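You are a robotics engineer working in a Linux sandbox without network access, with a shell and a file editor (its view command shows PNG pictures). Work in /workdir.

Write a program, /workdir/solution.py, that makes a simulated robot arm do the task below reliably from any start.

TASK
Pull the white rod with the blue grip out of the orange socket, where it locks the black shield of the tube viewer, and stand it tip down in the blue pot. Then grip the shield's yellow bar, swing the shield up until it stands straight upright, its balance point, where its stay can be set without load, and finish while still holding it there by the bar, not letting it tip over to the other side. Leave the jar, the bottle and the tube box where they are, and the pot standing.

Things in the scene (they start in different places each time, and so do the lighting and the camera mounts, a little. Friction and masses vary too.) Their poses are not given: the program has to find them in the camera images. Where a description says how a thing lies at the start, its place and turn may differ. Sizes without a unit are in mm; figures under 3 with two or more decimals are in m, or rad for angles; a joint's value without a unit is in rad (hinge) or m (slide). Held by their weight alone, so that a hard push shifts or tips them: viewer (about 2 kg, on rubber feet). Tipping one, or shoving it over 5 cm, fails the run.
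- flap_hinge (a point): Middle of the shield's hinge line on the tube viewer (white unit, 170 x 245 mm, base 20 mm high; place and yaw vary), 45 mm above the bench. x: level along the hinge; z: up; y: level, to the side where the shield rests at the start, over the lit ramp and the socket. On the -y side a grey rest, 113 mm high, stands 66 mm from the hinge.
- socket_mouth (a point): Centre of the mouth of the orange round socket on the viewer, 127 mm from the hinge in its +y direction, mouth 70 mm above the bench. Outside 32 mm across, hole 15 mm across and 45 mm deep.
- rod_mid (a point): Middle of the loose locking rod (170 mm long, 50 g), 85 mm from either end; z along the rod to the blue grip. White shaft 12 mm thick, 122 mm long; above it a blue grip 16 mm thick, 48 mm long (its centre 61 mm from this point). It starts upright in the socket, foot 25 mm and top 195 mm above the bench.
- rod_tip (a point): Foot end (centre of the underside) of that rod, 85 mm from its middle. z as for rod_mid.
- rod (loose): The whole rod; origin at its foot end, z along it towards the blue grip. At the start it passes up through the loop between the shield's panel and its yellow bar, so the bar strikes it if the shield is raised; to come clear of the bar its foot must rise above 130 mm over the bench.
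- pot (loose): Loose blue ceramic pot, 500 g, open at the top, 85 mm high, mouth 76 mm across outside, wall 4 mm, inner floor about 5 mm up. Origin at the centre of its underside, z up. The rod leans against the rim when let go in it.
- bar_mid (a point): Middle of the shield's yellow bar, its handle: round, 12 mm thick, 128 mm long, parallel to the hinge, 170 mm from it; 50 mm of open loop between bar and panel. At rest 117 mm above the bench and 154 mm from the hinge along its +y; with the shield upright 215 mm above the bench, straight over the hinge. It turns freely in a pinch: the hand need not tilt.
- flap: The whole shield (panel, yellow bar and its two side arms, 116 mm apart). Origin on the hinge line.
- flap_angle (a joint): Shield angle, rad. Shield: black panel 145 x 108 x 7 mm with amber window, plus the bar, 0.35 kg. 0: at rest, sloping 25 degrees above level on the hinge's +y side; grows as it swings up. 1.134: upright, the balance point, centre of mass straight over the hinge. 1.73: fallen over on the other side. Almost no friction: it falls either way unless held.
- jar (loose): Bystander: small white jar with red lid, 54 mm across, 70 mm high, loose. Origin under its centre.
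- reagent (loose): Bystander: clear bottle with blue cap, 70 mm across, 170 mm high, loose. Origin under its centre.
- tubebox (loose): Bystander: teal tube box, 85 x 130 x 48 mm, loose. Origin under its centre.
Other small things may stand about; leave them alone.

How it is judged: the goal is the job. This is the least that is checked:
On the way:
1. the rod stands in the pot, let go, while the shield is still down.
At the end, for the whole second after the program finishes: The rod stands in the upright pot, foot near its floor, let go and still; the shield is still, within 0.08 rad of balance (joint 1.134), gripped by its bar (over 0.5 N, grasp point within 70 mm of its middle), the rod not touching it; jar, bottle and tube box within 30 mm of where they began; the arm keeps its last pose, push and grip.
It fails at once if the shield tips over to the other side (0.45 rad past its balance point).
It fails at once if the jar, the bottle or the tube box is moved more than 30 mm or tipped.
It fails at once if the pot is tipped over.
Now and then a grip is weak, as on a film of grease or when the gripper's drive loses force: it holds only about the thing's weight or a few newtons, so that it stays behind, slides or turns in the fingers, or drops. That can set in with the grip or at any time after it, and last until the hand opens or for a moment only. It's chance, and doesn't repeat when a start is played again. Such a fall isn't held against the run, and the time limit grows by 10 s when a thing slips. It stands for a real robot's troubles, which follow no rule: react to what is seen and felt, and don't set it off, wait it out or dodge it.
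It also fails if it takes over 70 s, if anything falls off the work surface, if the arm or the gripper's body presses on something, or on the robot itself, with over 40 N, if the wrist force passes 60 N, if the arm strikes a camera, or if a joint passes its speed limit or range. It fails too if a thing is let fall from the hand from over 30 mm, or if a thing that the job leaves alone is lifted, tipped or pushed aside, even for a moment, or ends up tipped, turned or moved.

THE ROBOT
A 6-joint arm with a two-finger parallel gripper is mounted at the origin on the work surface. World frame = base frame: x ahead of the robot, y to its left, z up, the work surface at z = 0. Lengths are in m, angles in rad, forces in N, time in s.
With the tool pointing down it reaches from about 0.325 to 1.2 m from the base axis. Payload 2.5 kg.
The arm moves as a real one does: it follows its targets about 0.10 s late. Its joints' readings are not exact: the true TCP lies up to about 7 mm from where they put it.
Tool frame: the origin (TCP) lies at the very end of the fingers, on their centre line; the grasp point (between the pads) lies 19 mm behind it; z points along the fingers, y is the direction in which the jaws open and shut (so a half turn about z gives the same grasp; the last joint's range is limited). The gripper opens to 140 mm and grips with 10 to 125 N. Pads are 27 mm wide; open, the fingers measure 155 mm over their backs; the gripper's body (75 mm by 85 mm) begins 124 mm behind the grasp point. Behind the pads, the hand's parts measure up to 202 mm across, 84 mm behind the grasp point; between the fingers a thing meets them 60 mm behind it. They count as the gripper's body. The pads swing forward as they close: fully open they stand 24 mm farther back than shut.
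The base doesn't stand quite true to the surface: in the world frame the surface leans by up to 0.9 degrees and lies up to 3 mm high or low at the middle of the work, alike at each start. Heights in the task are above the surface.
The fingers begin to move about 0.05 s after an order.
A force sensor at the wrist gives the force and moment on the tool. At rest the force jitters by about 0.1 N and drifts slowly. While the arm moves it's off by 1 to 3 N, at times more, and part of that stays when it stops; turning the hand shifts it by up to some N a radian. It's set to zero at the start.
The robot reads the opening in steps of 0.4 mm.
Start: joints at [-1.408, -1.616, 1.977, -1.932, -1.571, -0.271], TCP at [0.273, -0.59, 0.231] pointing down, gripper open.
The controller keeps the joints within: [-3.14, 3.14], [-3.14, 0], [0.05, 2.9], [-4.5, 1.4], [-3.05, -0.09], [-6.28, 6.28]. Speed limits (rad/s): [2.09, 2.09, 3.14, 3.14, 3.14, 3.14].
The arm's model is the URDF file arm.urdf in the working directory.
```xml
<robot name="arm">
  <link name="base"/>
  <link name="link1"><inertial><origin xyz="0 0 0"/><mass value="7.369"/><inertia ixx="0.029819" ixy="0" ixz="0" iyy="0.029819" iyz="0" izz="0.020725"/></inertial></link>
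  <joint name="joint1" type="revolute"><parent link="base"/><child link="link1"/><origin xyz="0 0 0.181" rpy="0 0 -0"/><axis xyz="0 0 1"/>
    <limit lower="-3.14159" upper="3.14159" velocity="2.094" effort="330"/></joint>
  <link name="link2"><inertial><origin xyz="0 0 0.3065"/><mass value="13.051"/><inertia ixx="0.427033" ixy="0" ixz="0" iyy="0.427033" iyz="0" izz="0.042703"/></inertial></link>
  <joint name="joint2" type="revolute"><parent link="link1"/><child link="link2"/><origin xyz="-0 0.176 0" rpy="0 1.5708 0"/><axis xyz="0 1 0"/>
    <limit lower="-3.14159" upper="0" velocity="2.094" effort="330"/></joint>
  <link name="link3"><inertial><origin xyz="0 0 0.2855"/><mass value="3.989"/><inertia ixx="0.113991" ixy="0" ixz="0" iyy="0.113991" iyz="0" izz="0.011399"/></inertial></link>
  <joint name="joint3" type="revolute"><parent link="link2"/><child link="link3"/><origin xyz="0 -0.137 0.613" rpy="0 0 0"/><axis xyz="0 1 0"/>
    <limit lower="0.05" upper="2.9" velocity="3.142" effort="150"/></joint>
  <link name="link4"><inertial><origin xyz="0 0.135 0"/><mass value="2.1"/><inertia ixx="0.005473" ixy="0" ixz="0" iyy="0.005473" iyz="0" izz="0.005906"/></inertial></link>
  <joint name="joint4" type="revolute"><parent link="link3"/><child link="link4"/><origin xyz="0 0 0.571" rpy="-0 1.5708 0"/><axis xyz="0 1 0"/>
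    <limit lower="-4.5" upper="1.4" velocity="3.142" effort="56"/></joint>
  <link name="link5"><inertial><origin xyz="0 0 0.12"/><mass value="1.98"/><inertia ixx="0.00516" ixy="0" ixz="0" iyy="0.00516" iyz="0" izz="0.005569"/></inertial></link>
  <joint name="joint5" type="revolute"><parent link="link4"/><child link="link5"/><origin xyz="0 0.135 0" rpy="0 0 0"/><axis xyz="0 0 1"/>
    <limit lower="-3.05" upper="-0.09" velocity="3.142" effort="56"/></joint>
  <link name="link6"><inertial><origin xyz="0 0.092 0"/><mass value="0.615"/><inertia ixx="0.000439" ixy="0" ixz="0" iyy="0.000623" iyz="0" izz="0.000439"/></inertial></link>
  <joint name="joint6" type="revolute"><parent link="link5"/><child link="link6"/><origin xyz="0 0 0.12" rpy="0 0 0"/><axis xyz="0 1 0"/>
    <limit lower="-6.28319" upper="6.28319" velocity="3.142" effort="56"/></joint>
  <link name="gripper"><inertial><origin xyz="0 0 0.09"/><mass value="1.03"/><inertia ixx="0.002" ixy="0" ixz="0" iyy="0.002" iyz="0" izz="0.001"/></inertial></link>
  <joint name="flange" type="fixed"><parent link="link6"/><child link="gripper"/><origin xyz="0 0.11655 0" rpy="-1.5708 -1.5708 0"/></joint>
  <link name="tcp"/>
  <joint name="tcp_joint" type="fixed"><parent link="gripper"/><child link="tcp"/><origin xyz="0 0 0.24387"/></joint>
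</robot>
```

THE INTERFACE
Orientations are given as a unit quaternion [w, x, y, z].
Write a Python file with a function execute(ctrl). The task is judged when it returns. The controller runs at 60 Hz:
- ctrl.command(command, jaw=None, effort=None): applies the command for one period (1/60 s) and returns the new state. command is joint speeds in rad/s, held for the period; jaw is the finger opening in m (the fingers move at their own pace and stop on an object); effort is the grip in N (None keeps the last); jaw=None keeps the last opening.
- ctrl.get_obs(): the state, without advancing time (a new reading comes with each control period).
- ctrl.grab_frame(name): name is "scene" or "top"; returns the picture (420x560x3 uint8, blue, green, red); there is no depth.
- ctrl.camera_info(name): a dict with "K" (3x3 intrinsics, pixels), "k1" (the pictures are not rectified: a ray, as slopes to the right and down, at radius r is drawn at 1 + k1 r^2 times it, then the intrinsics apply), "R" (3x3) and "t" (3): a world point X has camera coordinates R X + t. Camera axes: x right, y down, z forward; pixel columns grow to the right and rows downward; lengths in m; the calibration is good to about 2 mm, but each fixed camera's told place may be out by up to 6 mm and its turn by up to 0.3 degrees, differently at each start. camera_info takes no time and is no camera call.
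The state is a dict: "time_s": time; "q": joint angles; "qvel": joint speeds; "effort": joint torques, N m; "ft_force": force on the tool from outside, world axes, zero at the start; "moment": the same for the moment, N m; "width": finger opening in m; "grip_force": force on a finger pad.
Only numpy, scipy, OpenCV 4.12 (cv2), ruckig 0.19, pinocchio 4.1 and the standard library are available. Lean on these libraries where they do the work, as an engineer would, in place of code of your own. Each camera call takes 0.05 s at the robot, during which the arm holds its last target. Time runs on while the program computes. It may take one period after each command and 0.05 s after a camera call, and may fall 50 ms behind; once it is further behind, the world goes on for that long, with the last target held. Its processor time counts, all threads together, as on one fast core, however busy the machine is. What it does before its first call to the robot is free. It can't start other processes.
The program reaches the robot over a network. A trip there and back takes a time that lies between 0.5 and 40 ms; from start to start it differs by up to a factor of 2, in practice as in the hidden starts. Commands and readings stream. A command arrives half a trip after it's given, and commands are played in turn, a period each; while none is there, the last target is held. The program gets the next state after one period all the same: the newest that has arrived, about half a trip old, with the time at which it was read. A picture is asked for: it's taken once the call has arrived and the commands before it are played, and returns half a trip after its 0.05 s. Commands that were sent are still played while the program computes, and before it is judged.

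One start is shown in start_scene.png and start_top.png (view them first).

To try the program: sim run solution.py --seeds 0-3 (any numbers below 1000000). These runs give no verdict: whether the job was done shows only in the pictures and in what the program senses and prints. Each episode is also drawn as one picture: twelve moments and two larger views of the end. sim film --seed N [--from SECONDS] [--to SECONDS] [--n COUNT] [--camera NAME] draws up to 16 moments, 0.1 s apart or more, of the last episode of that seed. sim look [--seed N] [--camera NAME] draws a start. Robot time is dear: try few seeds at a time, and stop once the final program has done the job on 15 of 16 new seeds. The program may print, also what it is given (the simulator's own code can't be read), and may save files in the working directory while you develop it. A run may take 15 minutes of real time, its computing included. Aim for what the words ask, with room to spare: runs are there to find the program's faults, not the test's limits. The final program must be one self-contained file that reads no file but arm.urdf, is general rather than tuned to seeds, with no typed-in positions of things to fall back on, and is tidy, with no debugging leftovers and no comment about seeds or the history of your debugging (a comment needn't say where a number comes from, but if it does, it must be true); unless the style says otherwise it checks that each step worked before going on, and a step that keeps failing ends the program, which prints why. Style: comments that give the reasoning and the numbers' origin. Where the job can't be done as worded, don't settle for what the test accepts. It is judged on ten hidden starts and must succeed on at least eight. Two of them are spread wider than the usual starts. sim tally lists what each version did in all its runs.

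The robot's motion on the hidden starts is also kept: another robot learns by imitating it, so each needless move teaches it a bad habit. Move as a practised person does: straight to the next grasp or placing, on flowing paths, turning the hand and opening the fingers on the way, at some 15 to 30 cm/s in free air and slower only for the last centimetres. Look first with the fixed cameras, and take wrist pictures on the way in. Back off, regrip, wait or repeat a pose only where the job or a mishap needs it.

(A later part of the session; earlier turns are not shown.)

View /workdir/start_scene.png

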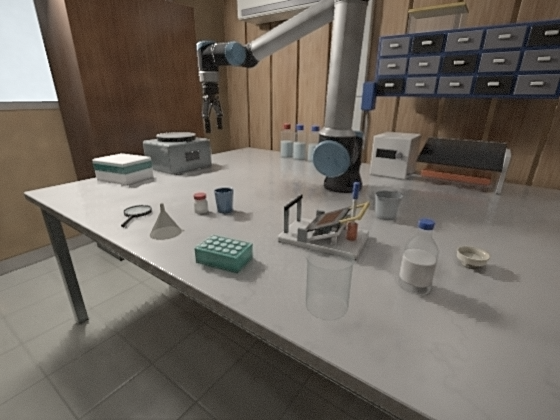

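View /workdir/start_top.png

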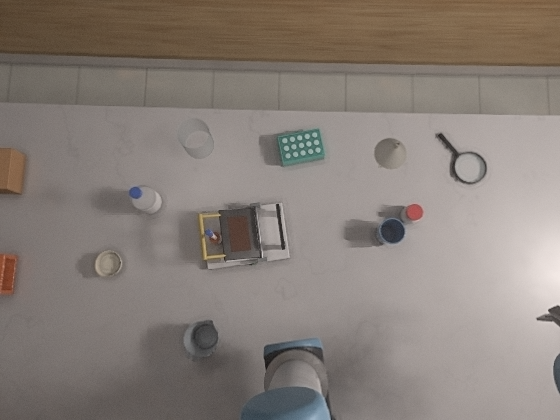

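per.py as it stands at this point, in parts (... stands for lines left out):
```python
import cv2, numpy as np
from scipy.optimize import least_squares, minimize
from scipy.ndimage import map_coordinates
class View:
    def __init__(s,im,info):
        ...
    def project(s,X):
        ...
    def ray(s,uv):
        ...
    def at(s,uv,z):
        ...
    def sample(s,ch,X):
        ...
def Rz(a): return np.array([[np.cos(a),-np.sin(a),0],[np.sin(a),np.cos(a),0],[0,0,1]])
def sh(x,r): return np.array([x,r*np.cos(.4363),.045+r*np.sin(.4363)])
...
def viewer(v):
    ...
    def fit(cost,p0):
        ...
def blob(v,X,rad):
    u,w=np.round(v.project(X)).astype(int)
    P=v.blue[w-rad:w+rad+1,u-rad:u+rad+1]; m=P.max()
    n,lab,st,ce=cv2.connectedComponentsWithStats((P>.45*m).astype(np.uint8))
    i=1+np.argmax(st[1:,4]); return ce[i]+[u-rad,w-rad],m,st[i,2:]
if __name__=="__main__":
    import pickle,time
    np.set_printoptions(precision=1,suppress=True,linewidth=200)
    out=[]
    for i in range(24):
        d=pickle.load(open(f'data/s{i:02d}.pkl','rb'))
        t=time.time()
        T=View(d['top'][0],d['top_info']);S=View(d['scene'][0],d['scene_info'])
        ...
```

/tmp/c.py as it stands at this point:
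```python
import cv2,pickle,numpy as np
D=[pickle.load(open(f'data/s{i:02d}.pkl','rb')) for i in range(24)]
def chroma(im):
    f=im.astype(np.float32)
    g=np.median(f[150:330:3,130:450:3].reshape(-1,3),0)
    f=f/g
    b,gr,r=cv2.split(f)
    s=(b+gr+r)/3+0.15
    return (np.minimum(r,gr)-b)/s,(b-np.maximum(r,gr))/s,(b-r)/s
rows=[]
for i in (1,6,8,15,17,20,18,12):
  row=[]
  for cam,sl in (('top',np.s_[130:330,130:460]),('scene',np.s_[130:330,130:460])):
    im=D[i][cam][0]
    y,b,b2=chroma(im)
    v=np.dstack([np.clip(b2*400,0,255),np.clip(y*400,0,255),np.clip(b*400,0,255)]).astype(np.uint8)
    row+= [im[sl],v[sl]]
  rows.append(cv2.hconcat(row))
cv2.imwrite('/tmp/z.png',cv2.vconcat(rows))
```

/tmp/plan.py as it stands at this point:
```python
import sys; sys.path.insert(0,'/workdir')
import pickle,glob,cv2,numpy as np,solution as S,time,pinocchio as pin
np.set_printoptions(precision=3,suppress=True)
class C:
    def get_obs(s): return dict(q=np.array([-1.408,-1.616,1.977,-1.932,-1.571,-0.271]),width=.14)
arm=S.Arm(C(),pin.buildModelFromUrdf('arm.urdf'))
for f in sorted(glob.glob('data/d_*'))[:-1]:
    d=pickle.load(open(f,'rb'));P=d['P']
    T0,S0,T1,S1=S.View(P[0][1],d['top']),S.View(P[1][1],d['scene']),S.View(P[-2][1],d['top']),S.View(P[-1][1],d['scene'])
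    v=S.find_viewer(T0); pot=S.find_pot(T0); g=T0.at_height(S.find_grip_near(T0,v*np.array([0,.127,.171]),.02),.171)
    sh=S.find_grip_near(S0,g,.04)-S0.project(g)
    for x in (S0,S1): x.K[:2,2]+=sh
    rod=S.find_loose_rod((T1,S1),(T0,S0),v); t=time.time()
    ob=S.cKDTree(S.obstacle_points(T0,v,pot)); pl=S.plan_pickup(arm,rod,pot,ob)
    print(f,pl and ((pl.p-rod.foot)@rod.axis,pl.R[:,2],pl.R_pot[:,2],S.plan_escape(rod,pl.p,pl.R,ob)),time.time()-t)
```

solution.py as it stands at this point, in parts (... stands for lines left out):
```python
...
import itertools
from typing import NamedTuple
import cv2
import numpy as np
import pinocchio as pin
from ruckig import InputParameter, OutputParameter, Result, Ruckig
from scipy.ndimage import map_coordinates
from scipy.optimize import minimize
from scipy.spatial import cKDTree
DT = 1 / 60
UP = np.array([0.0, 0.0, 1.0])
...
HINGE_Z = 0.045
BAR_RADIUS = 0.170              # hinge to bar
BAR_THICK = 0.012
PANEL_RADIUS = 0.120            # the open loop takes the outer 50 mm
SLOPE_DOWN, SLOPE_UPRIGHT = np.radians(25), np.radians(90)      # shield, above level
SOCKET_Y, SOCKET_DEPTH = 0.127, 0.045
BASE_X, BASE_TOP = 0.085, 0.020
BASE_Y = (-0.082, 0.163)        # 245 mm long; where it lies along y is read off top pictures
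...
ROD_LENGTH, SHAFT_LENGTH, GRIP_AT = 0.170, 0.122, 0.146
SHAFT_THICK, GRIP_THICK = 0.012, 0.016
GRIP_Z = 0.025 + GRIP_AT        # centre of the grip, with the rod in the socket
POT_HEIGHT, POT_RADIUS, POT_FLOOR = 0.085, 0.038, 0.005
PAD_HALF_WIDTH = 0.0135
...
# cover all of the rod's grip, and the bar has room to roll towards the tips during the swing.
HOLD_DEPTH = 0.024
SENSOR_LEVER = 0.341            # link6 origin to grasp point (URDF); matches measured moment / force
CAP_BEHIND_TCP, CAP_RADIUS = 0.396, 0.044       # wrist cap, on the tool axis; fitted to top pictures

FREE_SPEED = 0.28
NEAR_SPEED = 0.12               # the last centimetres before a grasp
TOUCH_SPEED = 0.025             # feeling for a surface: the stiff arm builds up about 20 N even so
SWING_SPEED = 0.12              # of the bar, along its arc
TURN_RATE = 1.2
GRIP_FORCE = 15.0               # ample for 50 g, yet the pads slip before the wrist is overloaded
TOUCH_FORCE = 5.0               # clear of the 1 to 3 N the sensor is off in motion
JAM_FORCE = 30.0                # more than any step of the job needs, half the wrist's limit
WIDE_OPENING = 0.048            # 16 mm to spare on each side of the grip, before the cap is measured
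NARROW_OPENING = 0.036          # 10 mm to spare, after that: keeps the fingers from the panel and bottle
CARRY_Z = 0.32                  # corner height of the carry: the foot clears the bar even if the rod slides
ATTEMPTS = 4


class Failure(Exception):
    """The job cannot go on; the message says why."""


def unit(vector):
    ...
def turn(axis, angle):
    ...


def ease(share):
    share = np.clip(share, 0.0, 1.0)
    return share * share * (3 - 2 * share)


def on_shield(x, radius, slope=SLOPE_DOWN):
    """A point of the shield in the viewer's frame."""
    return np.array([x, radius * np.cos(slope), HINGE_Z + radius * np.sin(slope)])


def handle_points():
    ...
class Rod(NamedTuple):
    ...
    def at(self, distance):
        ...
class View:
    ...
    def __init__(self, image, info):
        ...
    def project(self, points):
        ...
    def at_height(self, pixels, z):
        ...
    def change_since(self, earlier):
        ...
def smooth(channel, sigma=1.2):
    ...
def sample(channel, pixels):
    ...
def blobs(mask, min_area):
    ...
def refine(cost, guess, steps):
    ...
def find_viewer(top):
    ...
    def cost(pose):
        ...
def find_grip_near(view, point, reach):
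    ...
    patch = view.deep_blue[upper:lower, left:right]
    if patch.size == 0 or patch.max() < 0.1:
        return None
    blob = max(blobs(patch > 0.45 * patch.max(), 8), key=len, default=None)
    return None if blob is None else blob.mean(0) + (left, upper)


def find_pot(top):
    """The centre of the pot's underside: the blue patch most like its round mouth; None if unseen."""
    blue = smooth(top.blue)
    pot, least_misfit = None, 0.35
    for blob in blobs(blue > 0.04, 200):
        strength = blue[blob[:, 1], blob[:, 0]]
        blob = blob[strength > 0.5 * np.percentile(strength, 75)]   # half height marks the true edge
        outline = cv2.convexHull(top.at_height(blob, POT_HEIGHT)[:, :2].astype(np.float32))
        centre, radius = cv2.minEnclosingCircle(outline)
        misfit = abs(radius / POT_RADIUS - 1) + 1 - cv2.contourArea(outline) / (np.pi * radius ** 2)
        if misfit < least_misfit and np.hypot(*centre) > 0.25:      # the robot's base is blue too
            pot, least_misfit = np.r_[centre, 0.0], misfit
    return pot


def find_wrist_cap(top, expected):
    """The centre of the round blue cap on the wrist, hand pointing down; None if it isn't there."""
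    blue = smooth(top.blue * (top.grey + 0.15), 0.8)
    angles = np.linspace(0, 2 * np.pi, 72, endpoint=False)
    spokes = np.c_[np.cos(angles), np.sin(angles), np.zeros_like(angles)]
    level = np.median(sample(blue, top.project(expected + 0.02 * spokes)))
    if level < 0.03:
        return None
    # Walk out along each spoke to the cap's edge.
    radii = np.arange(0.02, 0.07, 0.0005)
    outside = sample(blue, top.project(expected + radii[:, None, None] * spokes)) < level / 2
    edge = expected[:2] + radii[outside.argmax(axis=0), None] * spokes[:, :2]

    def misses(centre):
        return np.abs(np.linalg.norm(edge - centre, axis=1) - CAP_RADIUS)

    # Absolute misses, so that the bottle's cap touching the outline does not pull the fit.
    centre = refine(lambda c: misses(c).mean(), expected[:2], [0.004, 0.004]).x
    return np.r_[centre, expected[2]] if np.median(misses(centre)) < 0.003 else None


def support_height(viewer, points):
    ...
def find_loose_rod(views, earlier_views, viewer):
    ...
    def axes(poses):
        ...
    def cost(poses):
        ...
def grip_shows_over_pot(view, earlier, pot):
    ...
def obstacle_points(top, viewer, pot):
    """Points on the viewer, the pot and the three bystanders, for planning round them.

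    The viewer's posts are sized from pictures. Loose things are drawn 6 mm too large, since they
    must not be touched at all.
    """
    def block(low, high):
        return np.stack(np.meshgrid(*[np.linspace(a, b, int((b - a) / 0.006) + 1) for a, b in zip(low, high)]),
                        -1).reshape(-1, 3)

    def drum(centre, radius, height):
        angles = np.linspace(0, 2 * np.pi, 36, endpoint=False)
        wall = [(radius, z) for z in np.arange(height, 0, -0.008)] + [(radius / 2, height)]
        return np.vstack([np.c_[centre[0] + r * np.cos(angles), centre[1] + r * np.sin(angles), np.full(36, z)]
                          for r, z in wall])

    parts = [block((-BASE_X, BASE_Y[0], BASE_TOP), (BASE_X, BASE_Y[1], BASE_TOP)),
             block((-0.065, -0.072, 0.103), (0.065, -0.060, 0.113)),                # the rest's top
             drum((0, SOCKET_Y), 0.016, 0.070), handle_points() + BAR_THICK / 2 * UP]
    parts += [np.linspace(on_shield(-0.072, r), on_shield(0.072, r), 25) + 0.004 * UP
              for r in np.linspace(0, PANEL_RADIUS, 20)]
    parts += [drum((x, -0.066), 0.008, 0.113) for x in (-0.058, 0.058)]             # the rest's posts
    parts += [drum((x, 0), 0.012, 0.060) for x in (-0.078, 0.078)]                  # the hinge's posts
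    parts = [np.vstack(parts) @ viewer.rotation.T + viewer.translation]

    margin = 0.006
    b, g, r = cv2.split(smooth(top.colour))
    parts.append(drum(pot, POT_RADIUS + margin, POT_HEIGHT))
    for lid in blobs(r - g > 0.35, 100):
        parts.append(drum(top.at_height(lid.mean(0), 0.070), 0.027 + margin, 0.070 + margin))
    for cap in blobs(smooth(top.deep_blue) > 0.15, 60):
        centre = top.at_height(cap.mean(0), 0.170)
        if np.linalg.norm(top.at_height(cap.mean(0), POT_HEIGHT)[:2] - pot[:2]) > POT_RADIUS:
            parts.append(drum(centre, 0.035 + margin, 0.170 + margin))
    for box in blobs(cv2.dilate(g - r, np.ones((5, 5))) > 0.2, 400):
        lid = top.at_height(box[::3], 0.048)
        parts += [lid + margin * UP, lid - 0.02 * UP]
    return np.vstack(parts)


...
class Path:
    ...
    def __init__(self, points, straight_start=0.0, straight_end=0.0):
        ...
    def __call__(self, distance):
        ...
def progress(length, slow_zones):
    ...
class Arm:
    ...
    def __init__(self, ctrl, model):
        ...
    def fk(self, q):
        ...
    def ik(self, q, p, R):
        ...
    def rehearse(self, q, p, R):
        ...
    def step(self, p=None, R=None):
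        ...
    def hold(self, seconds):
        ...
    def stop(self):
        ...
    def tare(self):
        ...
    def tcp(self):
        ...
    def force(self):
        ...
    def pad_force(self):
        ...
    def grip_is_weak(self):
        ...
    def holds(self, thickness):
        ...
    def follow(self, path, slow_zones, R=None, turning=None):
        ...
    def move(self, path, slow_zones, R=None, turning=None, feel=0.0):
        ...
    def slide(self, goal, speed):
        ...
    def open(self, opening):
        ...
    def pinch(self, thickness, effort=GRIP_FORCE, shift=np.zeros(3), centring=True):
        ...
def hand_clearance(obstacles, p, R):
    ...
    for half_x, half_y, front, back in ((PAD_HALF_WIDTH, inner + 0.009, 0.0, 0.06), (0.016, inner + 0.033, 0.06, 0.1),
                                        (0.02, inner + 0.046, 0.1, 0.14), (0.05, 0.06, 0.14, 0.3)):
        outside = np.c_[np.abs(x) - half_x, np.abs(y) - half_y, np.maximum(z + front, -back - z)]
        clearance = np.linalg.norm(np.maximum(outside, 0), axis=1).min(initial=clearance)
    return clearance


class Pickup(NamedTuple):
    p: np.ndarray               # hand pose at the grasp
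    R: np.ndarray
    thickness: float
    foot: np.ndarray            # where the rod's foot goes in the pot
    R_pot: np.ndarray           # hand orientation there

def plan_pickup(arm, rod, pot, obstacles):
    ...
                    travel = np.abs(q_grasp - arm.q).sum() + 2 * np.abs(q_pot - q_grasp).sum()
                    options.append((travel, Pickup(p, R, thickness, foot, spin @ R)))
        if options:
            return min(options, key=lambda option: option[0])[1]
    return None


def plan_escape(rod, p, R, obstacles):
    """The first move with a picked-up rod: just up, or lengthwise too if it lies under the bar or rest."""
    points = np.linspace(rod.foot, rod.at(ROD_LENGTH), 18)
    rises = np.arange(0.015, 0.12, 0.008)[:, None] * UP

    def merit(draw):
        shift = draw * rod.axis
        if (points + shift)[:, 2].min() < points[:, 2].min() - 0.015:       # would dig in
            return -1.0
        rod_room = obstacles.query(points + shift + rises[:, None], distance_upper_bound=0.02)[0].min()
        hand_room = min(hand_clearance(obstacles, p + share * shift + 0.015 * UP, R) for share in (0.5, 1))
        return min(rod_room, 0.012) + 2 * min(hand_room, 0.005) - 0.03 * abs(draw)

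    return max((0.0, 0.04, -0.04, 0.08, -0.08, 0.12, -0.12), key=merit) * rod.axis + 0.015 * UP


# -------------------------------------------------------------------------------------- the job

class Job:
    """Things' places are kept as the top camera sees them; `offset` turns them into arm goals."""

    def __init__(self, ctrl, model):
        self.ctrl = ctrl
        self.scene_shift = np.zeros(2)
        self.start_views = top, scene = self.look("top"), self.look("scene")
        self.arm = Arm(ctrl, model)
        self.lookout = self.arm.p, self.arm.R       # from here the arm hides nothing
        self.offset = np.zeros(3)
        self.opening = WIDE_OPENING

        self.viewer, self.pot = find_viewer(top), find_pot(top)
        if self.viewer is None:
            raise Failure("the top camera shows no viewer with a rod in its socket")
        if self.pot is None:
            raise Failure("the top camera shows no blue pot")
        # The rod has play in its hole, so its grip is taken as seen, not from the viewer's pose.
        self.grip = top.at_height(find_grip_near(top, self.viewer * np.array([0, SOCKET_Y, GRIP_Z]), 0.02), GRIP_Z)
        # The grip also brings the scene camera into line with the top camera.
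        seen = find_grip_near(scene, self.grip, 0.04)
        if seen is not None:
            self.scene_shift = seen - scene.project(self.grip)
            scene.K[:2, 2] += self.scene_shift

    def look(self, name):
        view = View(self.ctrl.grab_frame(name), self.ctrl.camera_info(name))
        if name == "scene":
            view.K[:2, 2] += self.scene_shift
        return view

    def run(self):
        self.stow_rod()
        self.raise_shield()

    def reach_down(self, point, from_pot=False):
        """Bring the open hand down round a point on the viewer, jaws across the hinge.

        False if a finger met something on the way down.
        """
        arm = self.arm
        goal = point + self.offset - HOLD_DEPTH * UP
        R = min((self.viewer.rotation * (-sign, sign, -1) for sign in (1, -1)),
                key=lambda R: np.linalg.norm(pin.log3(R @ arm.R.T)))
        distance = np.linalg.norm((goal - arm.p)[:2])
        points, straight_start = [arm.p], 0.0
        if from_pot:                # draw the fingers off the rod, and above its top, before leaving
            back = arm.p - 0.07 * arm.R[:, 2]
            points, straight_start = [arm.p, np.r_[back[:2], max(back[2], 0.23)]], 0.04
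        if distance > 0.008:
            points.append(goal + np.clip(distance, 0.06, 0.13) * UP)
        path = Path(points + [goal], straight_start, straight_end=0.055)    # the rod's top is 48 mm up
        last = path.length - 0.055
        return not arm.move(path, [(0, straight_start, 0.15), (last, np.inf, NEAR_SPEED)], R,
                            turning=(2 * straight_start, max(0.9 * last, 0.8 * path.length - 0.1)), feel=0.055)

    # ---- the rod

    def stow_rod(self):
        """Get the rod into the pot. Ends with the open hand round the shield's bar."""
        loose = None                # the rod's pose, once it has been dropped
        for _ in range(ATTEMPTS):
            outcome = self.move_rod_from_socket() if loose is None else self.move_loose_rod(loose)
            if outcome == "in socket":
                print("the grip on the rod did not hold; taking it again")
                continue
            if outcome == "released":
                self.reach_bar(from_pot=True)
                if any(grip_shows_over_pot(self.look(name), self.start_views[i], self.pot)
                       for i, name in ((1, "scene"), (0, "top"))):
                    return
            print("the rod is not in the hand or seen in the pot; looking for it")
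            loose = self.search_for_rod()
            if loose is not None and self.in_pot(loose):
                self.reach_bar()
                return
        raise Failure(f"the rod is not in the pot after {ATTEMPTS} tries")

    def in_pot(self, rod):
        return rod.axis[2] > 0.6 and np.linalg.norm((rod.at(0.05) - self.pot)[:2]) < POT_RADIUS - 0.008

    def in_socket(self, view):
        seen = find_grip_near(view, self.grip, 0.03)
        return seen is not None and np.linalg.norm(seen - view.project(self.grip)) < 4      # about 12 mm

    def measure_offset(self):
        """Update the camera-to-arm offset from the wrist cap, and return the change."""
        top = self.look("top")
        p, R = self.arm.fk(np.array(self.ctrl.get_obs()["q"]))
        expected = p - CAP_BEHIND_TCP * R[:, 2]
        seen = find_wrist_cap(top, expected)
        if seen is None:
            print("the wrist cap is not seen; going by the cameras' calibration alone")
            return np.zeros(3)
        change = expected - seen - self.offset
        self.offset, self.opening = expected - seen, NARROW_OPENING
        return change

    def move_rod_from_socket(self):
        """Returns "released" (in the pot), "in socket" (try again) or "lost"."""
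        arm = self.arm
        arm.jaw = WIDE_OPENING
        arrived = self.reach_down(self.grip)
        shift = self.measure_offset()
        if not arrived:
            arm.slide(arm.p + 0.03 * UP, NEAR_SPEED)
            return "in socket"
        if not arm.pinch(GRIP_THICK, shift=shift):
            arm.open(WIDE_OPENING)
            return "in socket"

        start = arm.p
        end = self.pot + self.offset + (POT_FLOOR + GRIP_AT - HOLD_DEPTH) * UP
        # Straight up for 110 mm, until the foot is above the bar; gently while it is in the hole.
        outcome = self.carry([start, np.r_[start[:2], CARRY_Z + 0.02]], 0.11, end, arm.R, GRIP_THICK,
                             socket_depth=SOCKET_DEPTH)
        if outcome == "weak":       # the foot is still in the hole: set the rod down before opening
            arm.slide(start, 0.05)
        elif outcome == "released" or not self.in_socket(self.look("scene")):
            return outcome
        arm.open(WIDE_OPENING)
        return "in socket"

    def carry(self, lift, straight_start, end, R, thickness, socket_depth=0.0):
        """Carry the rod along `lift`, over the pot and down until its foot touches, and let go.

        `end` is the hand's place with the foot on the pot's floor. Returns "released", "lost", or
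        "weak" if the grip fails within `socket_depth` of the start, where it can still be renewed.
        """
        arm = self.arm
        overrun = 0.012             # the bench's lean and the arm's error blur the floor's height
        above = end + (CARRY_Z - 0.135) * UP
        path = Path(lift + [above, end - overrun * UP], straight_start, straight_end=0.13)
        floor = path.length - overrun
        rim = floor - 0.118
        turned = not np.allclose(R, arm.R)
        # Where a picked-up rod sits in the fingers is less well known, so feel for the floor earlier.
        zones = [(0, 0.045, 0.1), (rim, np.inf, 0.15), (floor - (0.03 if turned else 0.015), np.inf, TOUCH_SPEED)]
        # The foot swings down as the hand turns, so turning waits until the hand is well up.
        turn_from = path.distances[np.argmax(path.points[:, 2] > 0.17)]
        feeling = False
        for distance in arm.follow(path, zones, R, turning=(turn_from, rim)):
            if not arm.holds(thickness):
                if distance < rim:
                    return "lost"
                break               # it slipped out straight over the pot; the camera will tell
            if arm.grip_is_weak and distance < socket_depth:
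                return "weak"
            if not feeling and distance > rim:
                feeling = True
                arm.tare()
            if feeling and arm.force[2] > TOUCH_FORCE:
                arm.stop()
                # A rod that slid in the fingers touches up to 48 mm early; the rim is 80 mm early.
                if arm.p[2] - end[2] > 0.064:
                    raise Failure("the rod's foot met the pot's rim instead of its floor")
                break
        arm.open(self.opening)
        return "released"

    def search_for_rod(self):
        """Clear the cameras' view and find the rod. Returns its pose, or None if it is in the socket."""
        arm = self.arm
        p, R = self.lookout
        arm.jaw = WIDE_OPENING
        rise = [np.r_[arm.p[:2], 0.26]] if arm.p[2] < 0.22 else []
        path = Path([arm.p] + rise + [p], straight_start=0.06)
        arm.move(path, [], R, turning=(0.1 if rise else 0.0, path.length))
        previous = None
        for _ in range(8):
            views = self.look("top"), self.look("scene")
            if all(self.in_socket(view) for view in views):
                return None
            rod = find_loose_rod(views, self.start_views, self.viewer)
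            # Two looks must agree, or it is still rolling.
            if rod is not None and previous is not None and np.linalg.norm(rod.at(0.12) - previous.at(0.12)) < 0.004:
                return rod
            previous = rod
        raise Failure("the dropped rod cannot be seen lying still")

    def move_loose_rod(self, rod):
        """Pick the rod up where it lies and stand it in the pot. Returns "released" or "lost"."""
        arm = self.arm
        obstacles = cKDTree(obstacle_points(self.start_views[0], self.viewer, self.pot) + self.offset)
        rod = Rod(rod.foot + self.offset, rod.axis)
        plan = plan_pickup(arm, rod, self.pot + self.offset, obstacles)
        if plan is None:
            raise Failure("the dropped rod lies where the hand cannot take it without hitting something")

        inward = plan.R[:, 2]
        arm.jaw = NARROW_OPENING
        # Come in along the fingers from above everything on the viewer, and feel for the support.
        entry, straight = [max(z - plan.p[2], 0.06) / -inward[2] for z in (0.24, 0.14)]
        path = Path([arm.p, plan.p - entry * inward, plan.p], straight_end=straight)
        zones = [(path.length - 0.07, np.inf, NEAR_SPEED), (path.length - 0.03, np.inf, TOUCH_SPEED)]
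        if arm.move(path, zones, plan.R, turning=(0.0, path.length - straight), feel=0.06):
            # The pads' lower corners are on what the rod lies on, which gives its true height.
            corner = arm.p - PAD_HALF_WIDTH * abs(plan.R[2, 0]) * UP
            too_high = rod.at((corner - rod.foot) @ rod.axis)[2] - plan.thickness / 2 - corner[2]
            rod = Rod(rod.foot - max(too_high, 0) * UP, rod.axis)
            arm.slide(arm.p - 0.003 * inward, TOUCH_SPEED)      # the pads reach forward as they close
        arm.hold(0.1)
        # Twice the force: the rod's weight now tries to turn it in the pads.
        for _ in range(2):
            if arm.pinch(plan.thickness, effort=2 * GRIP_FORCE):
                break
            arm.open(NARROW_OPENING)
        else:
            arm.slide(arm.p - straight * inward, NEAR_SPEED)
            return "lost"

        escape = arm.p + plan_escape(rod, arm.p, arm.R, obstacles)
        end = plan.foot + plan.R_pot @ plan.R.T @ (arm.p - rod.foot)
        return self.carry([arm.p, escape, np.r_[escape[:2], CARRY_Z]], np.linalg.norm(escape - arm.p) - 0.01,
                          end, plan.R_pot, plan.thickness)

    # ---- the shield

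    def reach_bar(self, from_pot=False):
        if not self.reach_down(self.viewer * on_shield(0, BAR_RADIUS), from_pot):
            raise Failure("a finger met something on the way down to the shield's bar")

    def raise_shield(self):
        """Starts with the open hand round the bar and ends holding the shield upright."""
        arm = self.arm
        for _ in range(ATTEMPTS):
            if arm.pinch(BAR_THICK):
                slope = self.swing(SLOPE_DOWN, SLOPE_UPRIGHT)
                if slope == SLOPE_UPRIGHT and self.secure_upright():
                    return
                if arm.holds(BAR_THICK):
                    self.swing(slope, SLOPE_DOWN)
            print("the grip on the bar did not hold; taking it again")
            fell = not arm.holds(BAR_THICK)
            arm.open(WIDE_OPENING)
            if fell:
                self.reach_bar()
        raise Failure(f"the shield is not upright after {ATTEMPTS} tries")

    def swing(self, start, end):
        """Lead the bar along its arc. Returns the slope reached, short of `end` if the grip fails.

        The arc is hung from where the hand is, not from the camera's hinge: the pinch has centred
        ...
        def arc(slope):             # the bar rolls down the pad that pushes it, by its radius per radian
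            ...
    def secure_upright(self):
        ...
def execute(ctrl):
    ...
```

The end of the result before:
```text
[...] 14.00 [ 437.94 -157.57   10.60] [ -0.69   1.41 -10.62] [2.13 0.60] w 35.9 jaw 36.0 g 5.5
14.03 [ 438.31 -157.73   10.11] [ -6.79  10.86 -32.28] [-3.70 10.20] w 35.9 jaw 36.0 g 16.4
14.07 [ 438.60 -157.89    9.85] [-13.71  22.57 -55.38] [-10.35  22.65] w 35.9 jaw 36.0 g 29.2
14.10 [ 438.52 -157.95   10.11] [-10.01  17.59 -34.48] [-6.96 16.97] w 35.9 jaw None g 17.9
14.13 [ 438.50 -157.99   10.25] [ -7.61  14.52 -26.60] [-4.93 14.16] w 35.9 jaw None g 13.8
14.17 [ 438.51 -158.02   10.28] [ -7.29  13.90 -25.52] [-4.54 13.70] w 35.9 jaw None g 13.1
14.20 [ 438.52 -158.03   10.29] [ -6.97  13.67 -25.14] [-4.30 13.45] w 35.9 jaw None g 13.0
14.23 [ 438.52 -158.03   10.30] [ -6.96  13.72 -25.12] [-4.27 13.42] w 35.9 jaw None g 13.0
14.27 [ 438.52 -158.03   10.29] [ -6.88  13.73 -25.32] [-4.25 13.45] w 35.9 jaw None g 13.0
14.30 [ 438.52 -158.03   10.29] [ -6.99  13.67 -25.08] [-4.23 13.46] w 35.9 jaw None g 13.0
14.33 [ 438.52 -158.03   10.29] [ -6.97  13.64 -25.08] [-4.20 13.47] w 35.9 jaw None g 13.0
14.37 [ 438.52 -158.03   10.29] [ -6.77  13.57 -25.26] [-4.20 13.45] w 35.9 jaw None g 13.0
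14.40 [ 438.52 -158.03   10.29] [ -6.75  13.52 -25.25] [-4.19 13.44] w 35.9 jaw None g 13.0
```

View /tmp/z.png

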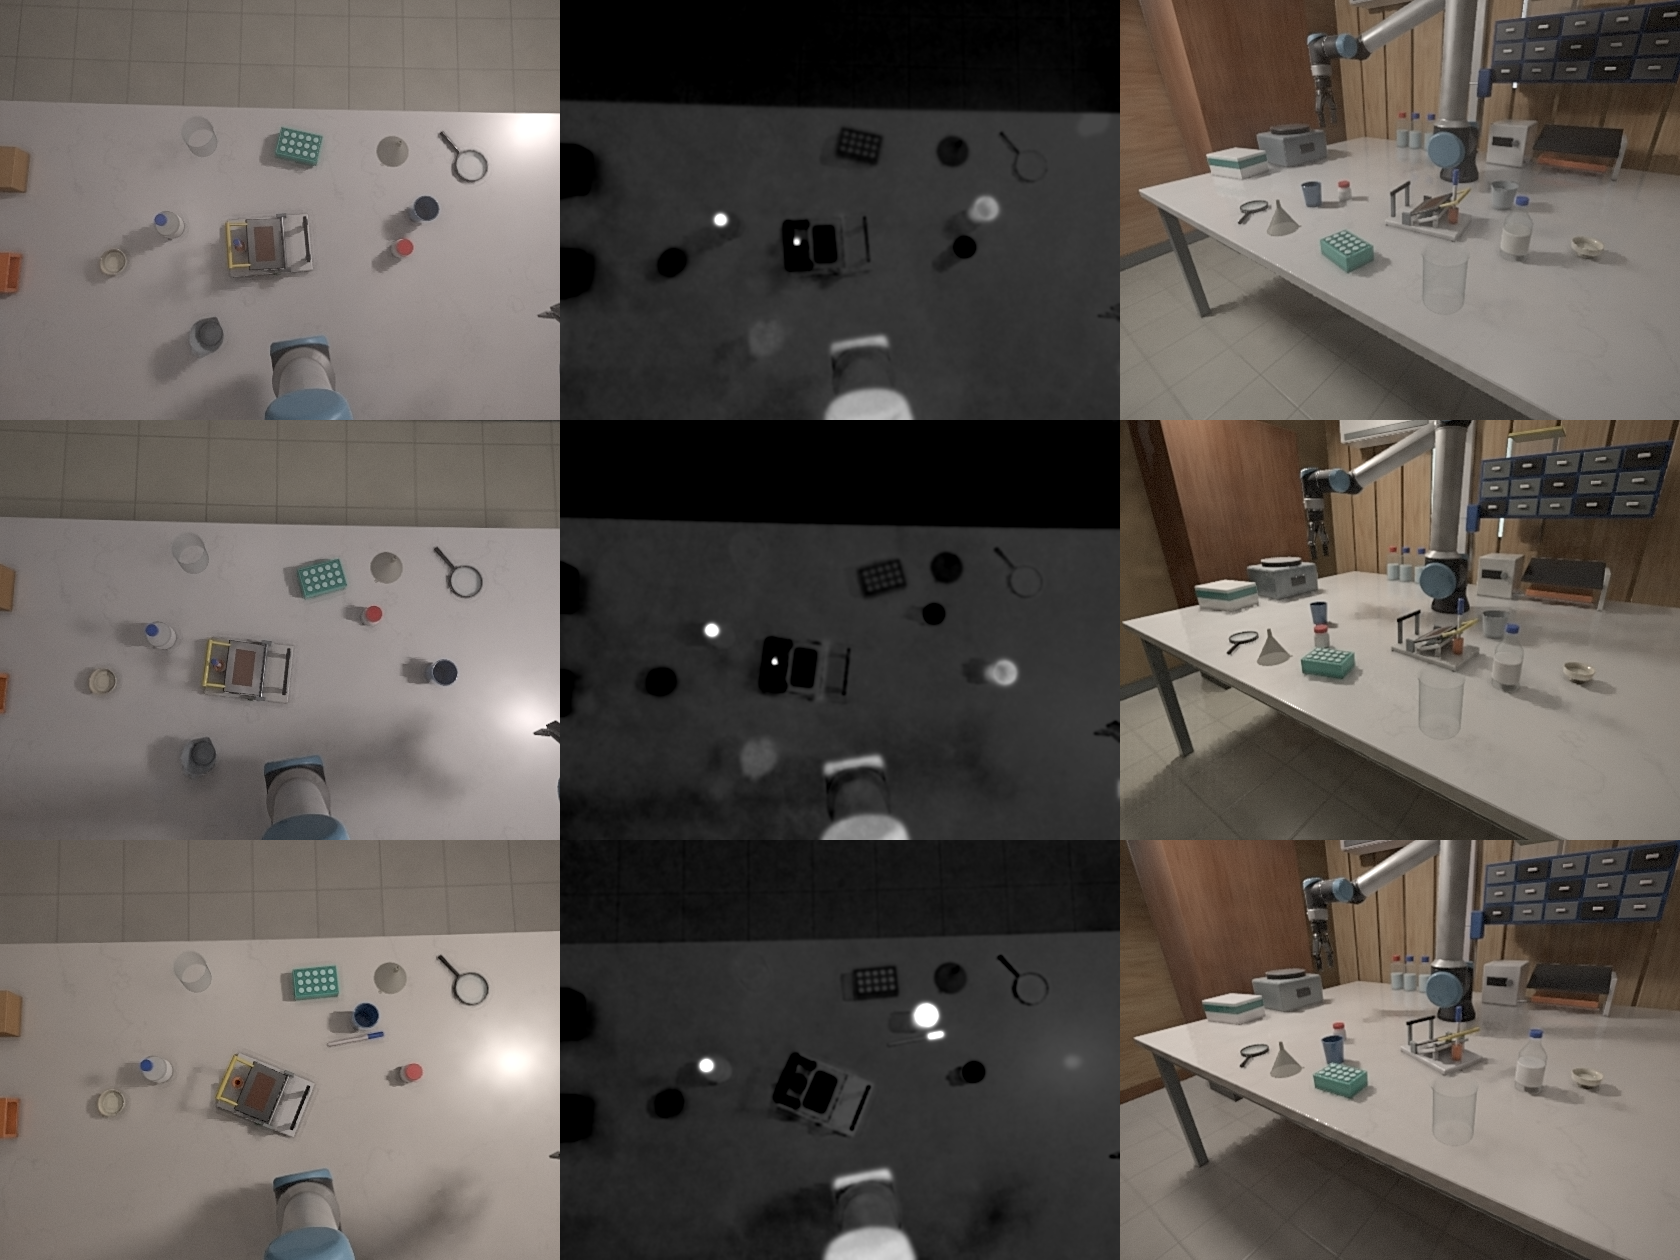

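```bash
cd /workdir; python3 - <<'E'
exec(open('/tmp/ed.py').read())
rep('''def on_shield(''','''def circle(radius, count=36):
    angles = np.linspace(0, 2 * np.pi, count, endpoint=False)
    return radius * np.c_[np.cos(angles), np.sin(angles), np.zeros(count)]


def on_shield(''')
between("def find_pot(","def find_wrist_cap(",'''def find_pot(top, scene):
    """The centre of the pot's underside; None if unseen.

    From above the pot is a blue disc the size of its mouth, with no blue round it. Glare can wash
    that out to nearly the tint of grey things, so blue seen from the side counts as well.
    """
    blue = smooth(top.blue)
    mouth_look = smooth(top.blue - 0.3 * top.grey, 0.8)     # the mouth is darker than the outer wall
    inside, rim, around = np.vstack([circle(0.015), circle(0.028)]), circle(POT_RADIUS), circle(0.06)

    def rim_cost(xy):
        centre = np.r_[xy, POT_HEIGHT]
        return (sample(mouth_look, top.project(centre + 1.12 * rim))
                - sample(mouth_look, top.project(centre + 0.85 * rim))).mean()

    pot, best = None, 0.06
    for blob in blobs(blue > 0.035, 150):
        strength = blue[blob[:, 1], blob[:, 0]]
        guess = top.at_height(blob[strength > np.percentile(strength, 60)].mean(0), POT_HEIGHT)
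        if np.hypot(*guess[:2]) < 0.25:                     # the robot's base is blue too
            continue
        centre = np.r_[refine(rim_cost, guess[:2], [0.008, 0.008]).x, POT_HEIGHT]
        from_above = (np.percentile(sample(blue, top.project(centre + inside)), 25)
                      - np.percentile(sample(blue, top.project(centre + around)), 75))
        from_side = np.median(sample(scene.blue, scene.project(centre - 0.03 * UP + 0.7 * inside)))
        score = from_above + np.clip(from_side, 0, 2 * max(from_above, 0))
        if score > best:
            pot, best = centre - POT_HEIGHT * UP, score
    return pot


''')
rep("find_pot(top)\n","find_pot(top, scene)\n")
rep('''    angles = np.linspace(0, 2 * np.pi, 72, endpoint=False)
    spokes = np.c_[np.cos(angles), np.sin(angles), np.zeros_like(angles)]
''','''    spokes = circle(1.0, 72)
''')
between("        angles = np.linspace(0, 2 * np.pi, 36, endpoint=False)\n        wall","    parts = [block(",'''        wall = [(radius, z) for z in np.arange(height, 0, -0.008)] + [(radius / 2, height)]
        return np.vstack([circle(r) + (centre[0], centre[1], z) for r, z in wall])

''')
rep("TOUCH_SPEED = 0.025             # feeling for a surface: the stiff arm builds up about 20 N even so",
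"TOUCH_SPEED = 0.02              # setting the rod down: about 20 N at most, as it can slide in the pads\nCREEP_SPEED = 0.008             # fingers onto the bench: nothing gives, and 25 mm/s gave 55 N")
rep("JAM_FORCE = 30.0                # more than any step of the job needs, half the wrist's limit","JAM_FORCE = 35.0                # more than any step of the job needs, well under the wrist's 60 N")
rep("ATTEMPTS = 4","ATTEMPTS = 5")
between("class Pickup(","def plan_escape(",'''class Grasp(NamedTuple):
    p: np.ndarray               # the hand's pose, unless it meets the rod's support sooner
    R: np.ndarray
    q: np.ndarray
    thickness: float
    lean: float                 # of the hand from vertical, over the rod's blue end
    probe: float                # it may meet that support within this distance of p


def clear_grasps(arm, rod, obstacles, places, leans):
    """Reachable grasps across a dropped rod that keep off the obstacles, best first."""
    level = unit(rod.axis * (1, 1, 0) + (1e-6, 0, 0))
    across = np.cross(level, UP)
    rated = []
    for place, lean in itertools.product(places, np.minimum(leans, np.arccos(rod.axis[2]))):
        inward = -np.cos(lean) * UP - np.sin(lean) * level
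        R = np.c_[np.cross(across, inward), across, inward]
        # Judged a little short, since the tips are meant to go down to what the rod lies on.
        clearance = hand_clearance(obstacles, rod.at(place) - 0.004 * inward, R)
        if clearance > 0.002:       # room counts most, then lean and nearness to the blue grip
            rated.append((min(clearance, 0.006) + 0.002 * lean + 0.02 * place, place, lean, R))
    for _, place, lean, R in sorted(rated, key=lambda entry: -entry[0]):
        depth = 0.020 if rod.at(place)[2] < 0.045 else 0.010        # low down, touch sets the depth
        probe = depth + (PAD_HALF_WIDTH * np.sin(lean) + 0.008) / np.cos(lean)
        p = rod.at(place) + depth * R[:, 2]
        for facing in sorted((R, R * (-1, -1, 1)), key=lambda M: np.linalg.norm(pin.log3(M @ arm.R.T))):
            q = arm.rehearse(arm.q, p, facing)
            if q is not None:
                yield Grasp(p, facing, q, GRIP_THICK if place > SHAFT_LENGTH else SHAFT_THICK, lean, probe)


def plan_potting(arm, rod, pot, obstacles):
    """(grasp, foot's place in the pot, rotation on the way) to stand a dropped rod there; or None.

    The hand leans over the rod's blue end, which shares the turn from lying to standing between the
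    pickup and the pot. If the hand would still end up over 55 degrees from vertical, the rod goes in
    leaning. It must be held 90 mm or more from its foot for the hand to stay above the rim.
    """
    slope = np.arcsin(rod.axis[2])
    across = unit(np.cross(rod.axis + (1e-6, 0, 0), UP))
    for grasp in clear_grasps(arm, rod, obstacles, (GRIP_AT, 0.105, 0.09), np.radians([35, 20, 10, 0])):
        rod_lean = np.clip(np.radians(90 - 55) - slope - grasp.lean, 0, np.radians(20))
        options = []
        for heading in np.radians(np.arange(0, 360, 30)):
            spin = turn(UP, heading) @ turn(across, np.pi / 2 - slope - rod_lean)
            foot = pot + POT_FLOOR * UP - 0.03 * (spin @ rod.axis) * (1, 1, 0)      # lower part centred
            end = foot + spin @ (grasp.p - rod.foot)
            # Judged 20 mm up, which discounts the margin drawn round the pot itself.
            if hand_clearance(obstacles, end + 0.02 * UP, spin @ grasp.R) >= 0.01:
                q = arm.rehearse(grasp.q, end, spin @ grasp.R)
                if q is not None:
                    options.append((np.abs(q - grasp.q).sum(), foot, spin))
        if options:
            return grasp, *min(options, key=lambda option: option[0])[1:]
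    return None


def plan_clearing(arm, rod, pot, obstacles, top):
    """(grasp, level shift) to move a hemmed-in lying rod to where plan_potting works; or None."""
    grasp = next(clear_grasps(arm, rod, obstacles, (GRIP_AT, 0.09, 0.06, 0.04, 0.02), [0.0]), None)
    if grasp is None or abs(rod.axis[2]) > 0.15:
        return None
    # Bare bench has no edges in the picture; this also keeps off things that are not modelled.
    edges = np.abs(smooth(top.grey, 1.0) - smooth(top.grey, 3.0))
    for shift in np.vstack([circle(reach, 12) for reach in (0.06, 0.10, 0.14, 0.18)]):
        moved = Rod((rod.foot + shift) * (1, 1, 0) + SHAFT_THICK / 2 * UP, unit(rod.axis * (1, 1, 0)))
        points = np.linspace(moved.foot, moved.at(ROD_LENGTH), 18)
        if (obstacles.query(points)[0].min() > 0.025
                and sample(edges, top.project(points[:, None] + circle(0.015, 8))).max() < 0.06
                and hand_clearance(obstacles, grasp.p + shift + 0.02 * UP, grasp.R) >= 0.01
                and arm.rehearse(grasp.q, grasp.p + shift, grasp.R) is not None
                and plan_potting(arm, moved, pot, obstacles) is not None):
            return grasp, shift
    return None


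''')
between("    def move_loose_rod(","    # ---- the shield",'''    def move_loose_rod(self, rod):
        """Stand a dropped rod in the pot, or first move it clear. Returns "released" or "lost"."""
        arm, top = self.arm, self.start_views[0]
        obstacles = cKDTree(obstacle_points(top, self.viewer, self.pot) + self.offset)
        rod, pot = Rod(rod.foot + self.offset, rod.axis), self.pot + self.offset
        potting = plan_potting(arm, rod, pot, obstacles)
        plan = potting or plan_clearing(arm, rod, pot, obstacles, top)
        if plan is None:
            raise Failure("the dropped rod lies where the hand cannot take it without hitting something")
        grasp = plan[0]
        rod = self.pick_up(rod, grasp)
        if rod is None:
            return "lost"
        escape = arm.p + plan_escape(rod, arm.p, arm.R, obstacles)
        straight = np.linalg.norm(escape - arm.p) - 0.01
        if potting:
            _, foot, spin = plan
            return self.carry([arm.p, escape, np.r_[escape[:2], CARRY_Z]], straight,
                              foot + spin @ (arm.p - rod.foot), spin @ arm.R, grasp.thickness)

        print("the rod is hemmed in; moving it to free bench first")
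        spot = (arm.p + plan[1]) * (1, 1, 0) - 0.008 * UP       # 8 mm past the bench, to be sure to touch
        over = [np.r_[point[:2], 0.20] for point in (escape, spot)]
        path = Path([arm.p, escape] + over + [spot], straight, straight_end=0.13)
        arm.move(path, [(0, 0.045, 0.1)] + self.probing_zones(path, 0.022), feel=0.06)
        arm.open(NARROW_OPENING)
        return "lost"

    @staticmethod
    def probing_zones(path, probe):
        """Slow down in steps, so that the lagging arm really is creeping over the last `probe` metres."""
        return [(path.length - probe - margin, np.inf, speed)
                for margin, speed in ((0.05, NEAR_SPEED), (0.01, 0.04), (0.0, CREEP_SPEED))]

    def pick_up(self, rod, grasp):
        """Grip a dropped rod. Returns its pose as touch has corrected it, or None if it is not held."""
        arm, inward = self.arm, grasp.R[:, 2]
        arm.jaw = NARROW_OPENING
        # Come in along the fingers from above everything on the viewer.
        entry, straight = [max(z - grasp.p[2], 0.06) / -inward[2] for z in (0.24, 0.14)]
        path = Path([arm.p, grasp.p - entry * inward, grasp.p], straight_end=straight)
        if arm.move(path, self.probing_zones(path, grasp.probe), grasp.R,
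                    turning=(0.0, path.length - straight), feel=0.06):
            # The pads' lower corners are on what the rod lies on, which gives its true height.
            corner = arm.p - PAD_HALF_WIDTH * np.sin(grasp.lean) * UP
            too_high = rod.at((corner - rod.foot) @ rod.axis)[2] - grasp.thickness / 2 - corner[2]
            rod = Rod(rod.foot - too_high * UP, rod.axis)
            arm.slide(arm.p - 0.003 * inward, TOUCH_SPEED)      # the pads reach forward as they close
        arm.hold(0.1)
        for _ in range(2):
            # Twice the force: the rod's weight now tries to turn it in the pads.
            if arm.pinch(grasp.thickness, effort=2 * GRIP_FORCE):
                return rod
            arm.open(NARROW_OPENING)
        arm.slide(arm.p - straight * inward, NEAR_SPEED)
        return None

''')
rep('''        arm.jaw = WIDE_OPENING
        rise = [np.r_[arm.p[:2], 0.26]] if arm.p[2] < 0.22 else []
        path = Path([arm.p] + rise + [p], straight_start=0.06)
        arm.move(path, [], R, turning=(0.1 if rise else 0.0, path.length))
''','''        arm.jaw = NARROW_OPENING
        rise = max(0.20 - arm.p[2], 0.0)        # to above the tallest thing, the 170 mm bottle
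        path = Path([arm.p, np.r_[arm.p[:2], 0.27], p] if rise else [arm.p, p], straight_start=rise)
        arm.move(path, [], R, turning=(rise, path.length))
''')
save()
E
sed -i 's/S.find_pot(T0)/S.find_pot(T0,S0)/' /tmp/loc.py /tmp/plan.py /tmp/ver.py
python3 - <<'E'
s=open('/tmp/plan.py').read(); s=s[:s.index("    ob=S.cKD")].replace("[:-1]:","[:-1]+['data/r_225601325.pkl']:")+'''    ob=S.cKDTree(S.obstacle_points(T0,v,pot)); pl=S.plan_potting(arm,rod,pot,ob)
    if pl: print(f,(pl[0].p-rod.foot)@rod.axis,pl[0].R[:,2],(pl[2]@pl[0].R)[:,2],time.time()-t)
    else: pl=S.plan_clearing(arm,rod,pot,ob,T0); print(f,'CLEAR',pl and ((pl[0].p-rod.foot)@rod.axis,pl[1]),time.time()-t)
'''
open('/tmp/plan.py','w').write(s)
E
python3 /tmp/plan.py
cat > /tmp/pots.py <<'E'
import sys; sys.path.insert(0,'/workdir')
import pickle,glob,cv2,numpy as np,re,time
src=open('/workdir/solution.py').read().replace("        if score > best:","        LOG.append((round(score,3),round(from_above,3)))\n        if score > best:")
S=type(sys)('S'); S.LOG=[]; exec(src,S.__dict__)
t=[]
for f in sorted(glob.glob('data/s*.pkl'))+sorted(glob.glob('data/r_2254*')+glob.glob('data/r_2255*')+glob.glob('data/r_2256*'))+sorted(glob.glob('data/cap_*')):
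    d=pickle.load(open(f,'rb'))
    a,b,ia,ib=(d['P'][0][1],d['P'][1][1],d['top'],d['scene']) if 'P' in d else (d['top'][0],d['scene'][0],d['top_info'],d['scene_info'])
    T,C=S.View(a,ia),S.View(b,ib); S.LOG.clear(); t0=time.time(); p=S.find_pot(T,C); v=S.find_viewer(T); dt=time.time()-t0
    print(f[5:],[(float(x),float(y)) for x,y in sorted(S.LOG)[::-1][:2]],v is not None,'%.3f'%dt,end=' || ')
    c=T.project(p+[0,0,.085]); k=3; A=np.array([[k,0,66-k*c[0]],[0,k,66-k*c[1]]]); z=cv2.warpAffine(a,A,(132,132),flags=cv2.INTER_CUBIC)
    for u in T.project(p+[0,0,.085]+S.circle(.038,12)): cv2.circle(z,tuple(int(round(x)) for x in A@np.r_[u,1]),1,(0,0,255),-1)
    t.append(z)
while len(t)%12: t.append(t[0]*0)
cv2.imwrite('/tmp/z.png',cv2.vconcat([cv2.hconcat(t[i:i+12]) for i in range(0,len(t),12)]))
E
python3 /tmp/pots.py
```

View /tmp/z.png

```text
data/d_225076234.pkl 0.14100781349374053 [-0.014  0.573 -0.819] [-0.392 -0.719 -0.574] 0.021139860153198242
data/d_225076945.pkl CLEAR (np.float64(0.06000000000000001), array([ 0.087, -0.05 ,  0.   ])) 0.035001277923583984
data/d_225077656.pkl 0.09352847127298462 [ 0.107  0.563 -0.819] [-0.535 -0.62  -0.574] 0.01752495765686035
data/d_225091111.pkl 0.14430876414580318 [-0. -0. -1.] [ 0.851  0.316 -0.42 ] 0.021660566329956055
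data/d_225091547.pkl 0.1391595971334898 [ 0.086 -0.331 -0.94 ] [ 0.793  0.205 -0.574] 0.02061319351196289
data/d_225092247.pkl CLEAR (np.float64(0.060000000000000005), array([0.1, 0. , 0. ])) 0.03635716438293457
data/d_225105702.pkl 0.1391595971334876 [-0.294 -0.175 -0.94 ] [-0.401 -0.715 -0.574] 0.02275252342224121
data/d_225105728.pkl 0.13844659835486894 [ 0.023 -0.341 -0.94 ] [ 0.817  0.054 -0.574] 0.022182226181030273
data/d_225107928.pkl 0.13613442794783123 [ 0.115  0.562 -0.819] [ 0.052 -0.155 -0.987] 0.01826310157775879
data/r_225601325.pkl CLEAR (np.float64(0.04000000000000001), array([-0.03 ,  0.052,  0.   ])) 0.03444337844848633
s00.pkl [(0.3240000009536743, 0.24500000476837158), (0.07699999958276749, 0.04899999871850014)] True 0.020 || s01.pkl [(0.28299999237060547, 0.1770000010728836), (-0.0010000000474974513, -0.0010000000474974513)] True 0.018 || s02.pkl [(0.3499999940395355, 0.2409999966621399), (-0.007000000216066837, -0.007000000216066837)] True 0.018 || s03.pkl [(0.3109999895095825, 0.21299999952316284), (-0.009999999776482582, -0.009999999776482582)] True 0.015 || s04.pkl [(0.4009999930858612, 0.26499998569488525), (0.0430000014603138, 0.03500000014901161)] True 0.020 || s05.pkl [(0.2750000059604645, 0.19499999284744263), (0.057999998331069946, 0.04600000008940697)] True 0.017 || s06.pkl [(0.18700000643730164, 0.07000000029802322), (-0.00800000037997961, -0.00800000037997961)] True 0.033 || s07.pkl [(0.3400000035762787, 0.2280000001192093), (0.04399999976158142, 0.02500000037252903)] True 0.018 || s08.pkl [(0.3409999907016754, 0.24699999392032623), (0.05700000002980232, 0.029999999329447746)] True 0.035 || s09.pkl [(0.33500000834465027, 0.19900000095367432), (0.054999999701976776, 0.039000000804662704)] True 0.024 || s10.pkl [(0.23399999737739563, 0.1550000011920929), (0.026000000536441803, 0.009999999776482582)] True 0.020 || s11.pkl [(0.367000013589859, 0.2409999966621399), (-0.014999999664723873, -0.014999999664723873)] True 0.021 || s12.pkl [(0.2720000147819519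, 0.2029999941587448), (0.039000000804662704, 0.027000000700354576)] True 0.015 || s13.pkl [(0.2290000021457672, 0.11699999868869781), (0.04399999976158142, 0.026000000536441803)] True 0.018 || s14.pkl [(0.21400000154972076, 0.15299999713897705), (-0.00800000037997961, -0.00800000037997961)] True 0.019 || s15.pkl [(0.23499999940395355, 0.09799999743700027), (0.017000000923871994, 0.017000000923871994)] True 0.015 || s16.pkl [(0.2980000078678131, 0.1860000044107437), (0.04100000113248825, 0.027000000700354576)] True 0.018 || s17.pkl [(0.25200000405311584, 0.1120000034570694), (-0.009999999776482582, -0.009999999776482582)] True 0.018 || s18.pkl [(0.27799999713897705, 0.21699999272823334), (0.028999999165534973, 0.028999999165534973)] True 0.018 || s19.pkl [(0.38199999928474426, 0.24699999392032623), (0.035999998450279236, 0.02199999988079071)] True 0.016 || s20.pkl [(0.13600000739097595, 0.04500000178813934), (0.03999999910593033, 0.027000000700354576)] True 0.019 || s21.pkl [(0.37700000405311584, 0.24799999594688416), (-0.010999999940395355, -0.010999999940395355)] True 0.031 || s22.pkl [(0.3400000035762787, 0.21400000154972076), (0.04399999976158142, 0.02199999988079071)] True 0.016 || s23.pkl [(0.2759999930858612, 0.18799999356269836), (-0.00800000037997961, -0.00800000037997961)] True 0.014 || r_225497738.pkl [(0.38499999046325684, 0.23800000548362732), (-0.00800000037997961, -0.00800000037997961)] True 0.025 || r_225498428.pkl [(0.3160000145435333, 0.20600000023841858), (-0.013000000268220901, -0.013000000268220901)] True 0.016 || r_225498790.pkl [(0.18299999833106995, 0.0989999994635582), (0.05000000074505806, 0.029999999329447746)] True 0.017 || r_225499344.pkl [(0.21299999952316284, 0.0860000029206276), (-0.007000000216066837, -0.007000000216066837)] True 0.016 || r_225591506.pkl [(0.36399999260902405, 0.2669999897480011), (0.09600000083446503, 0.09600000083446503)] True 0.019 || r_225601325.pkl [(0.421999990940094, 0.26600000262260437), (0.0010000000474974513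, 0.0)] True 0.019 || r_225602909.pkl [(0.40799999237060547, 0.257999986410141), (-0.004999999888241291, -0.004999999888241291)] True 0.016 || r_225603586.pkl [(0.3840000033378601, 0.26100000739097595), (0.0560000017285347, 0.041999999433755875)] True 0.019 || r_225605604.pkl [(0.14900000393390656, 0.06599999964237213), (-0.004000000189989805, -0.004000000189989805)] True 0.017 || r_225608109.pkl [(0.19200000166893005, 0.07800000160932541), (-0.014999999664723873, -0.014999999664723873)] True 0.016 || r_225610038.pkl [(0.3370000123977661, 0.22100000083446503), (-0.007000000216066837, -0.007000000216066837)] True 0.013 || r_225625204.pkl [(0.22100000083446503, 0.10300000011920929), (-0.00800000037997961, -0.00800000037997961)] True 0.014 ||
```

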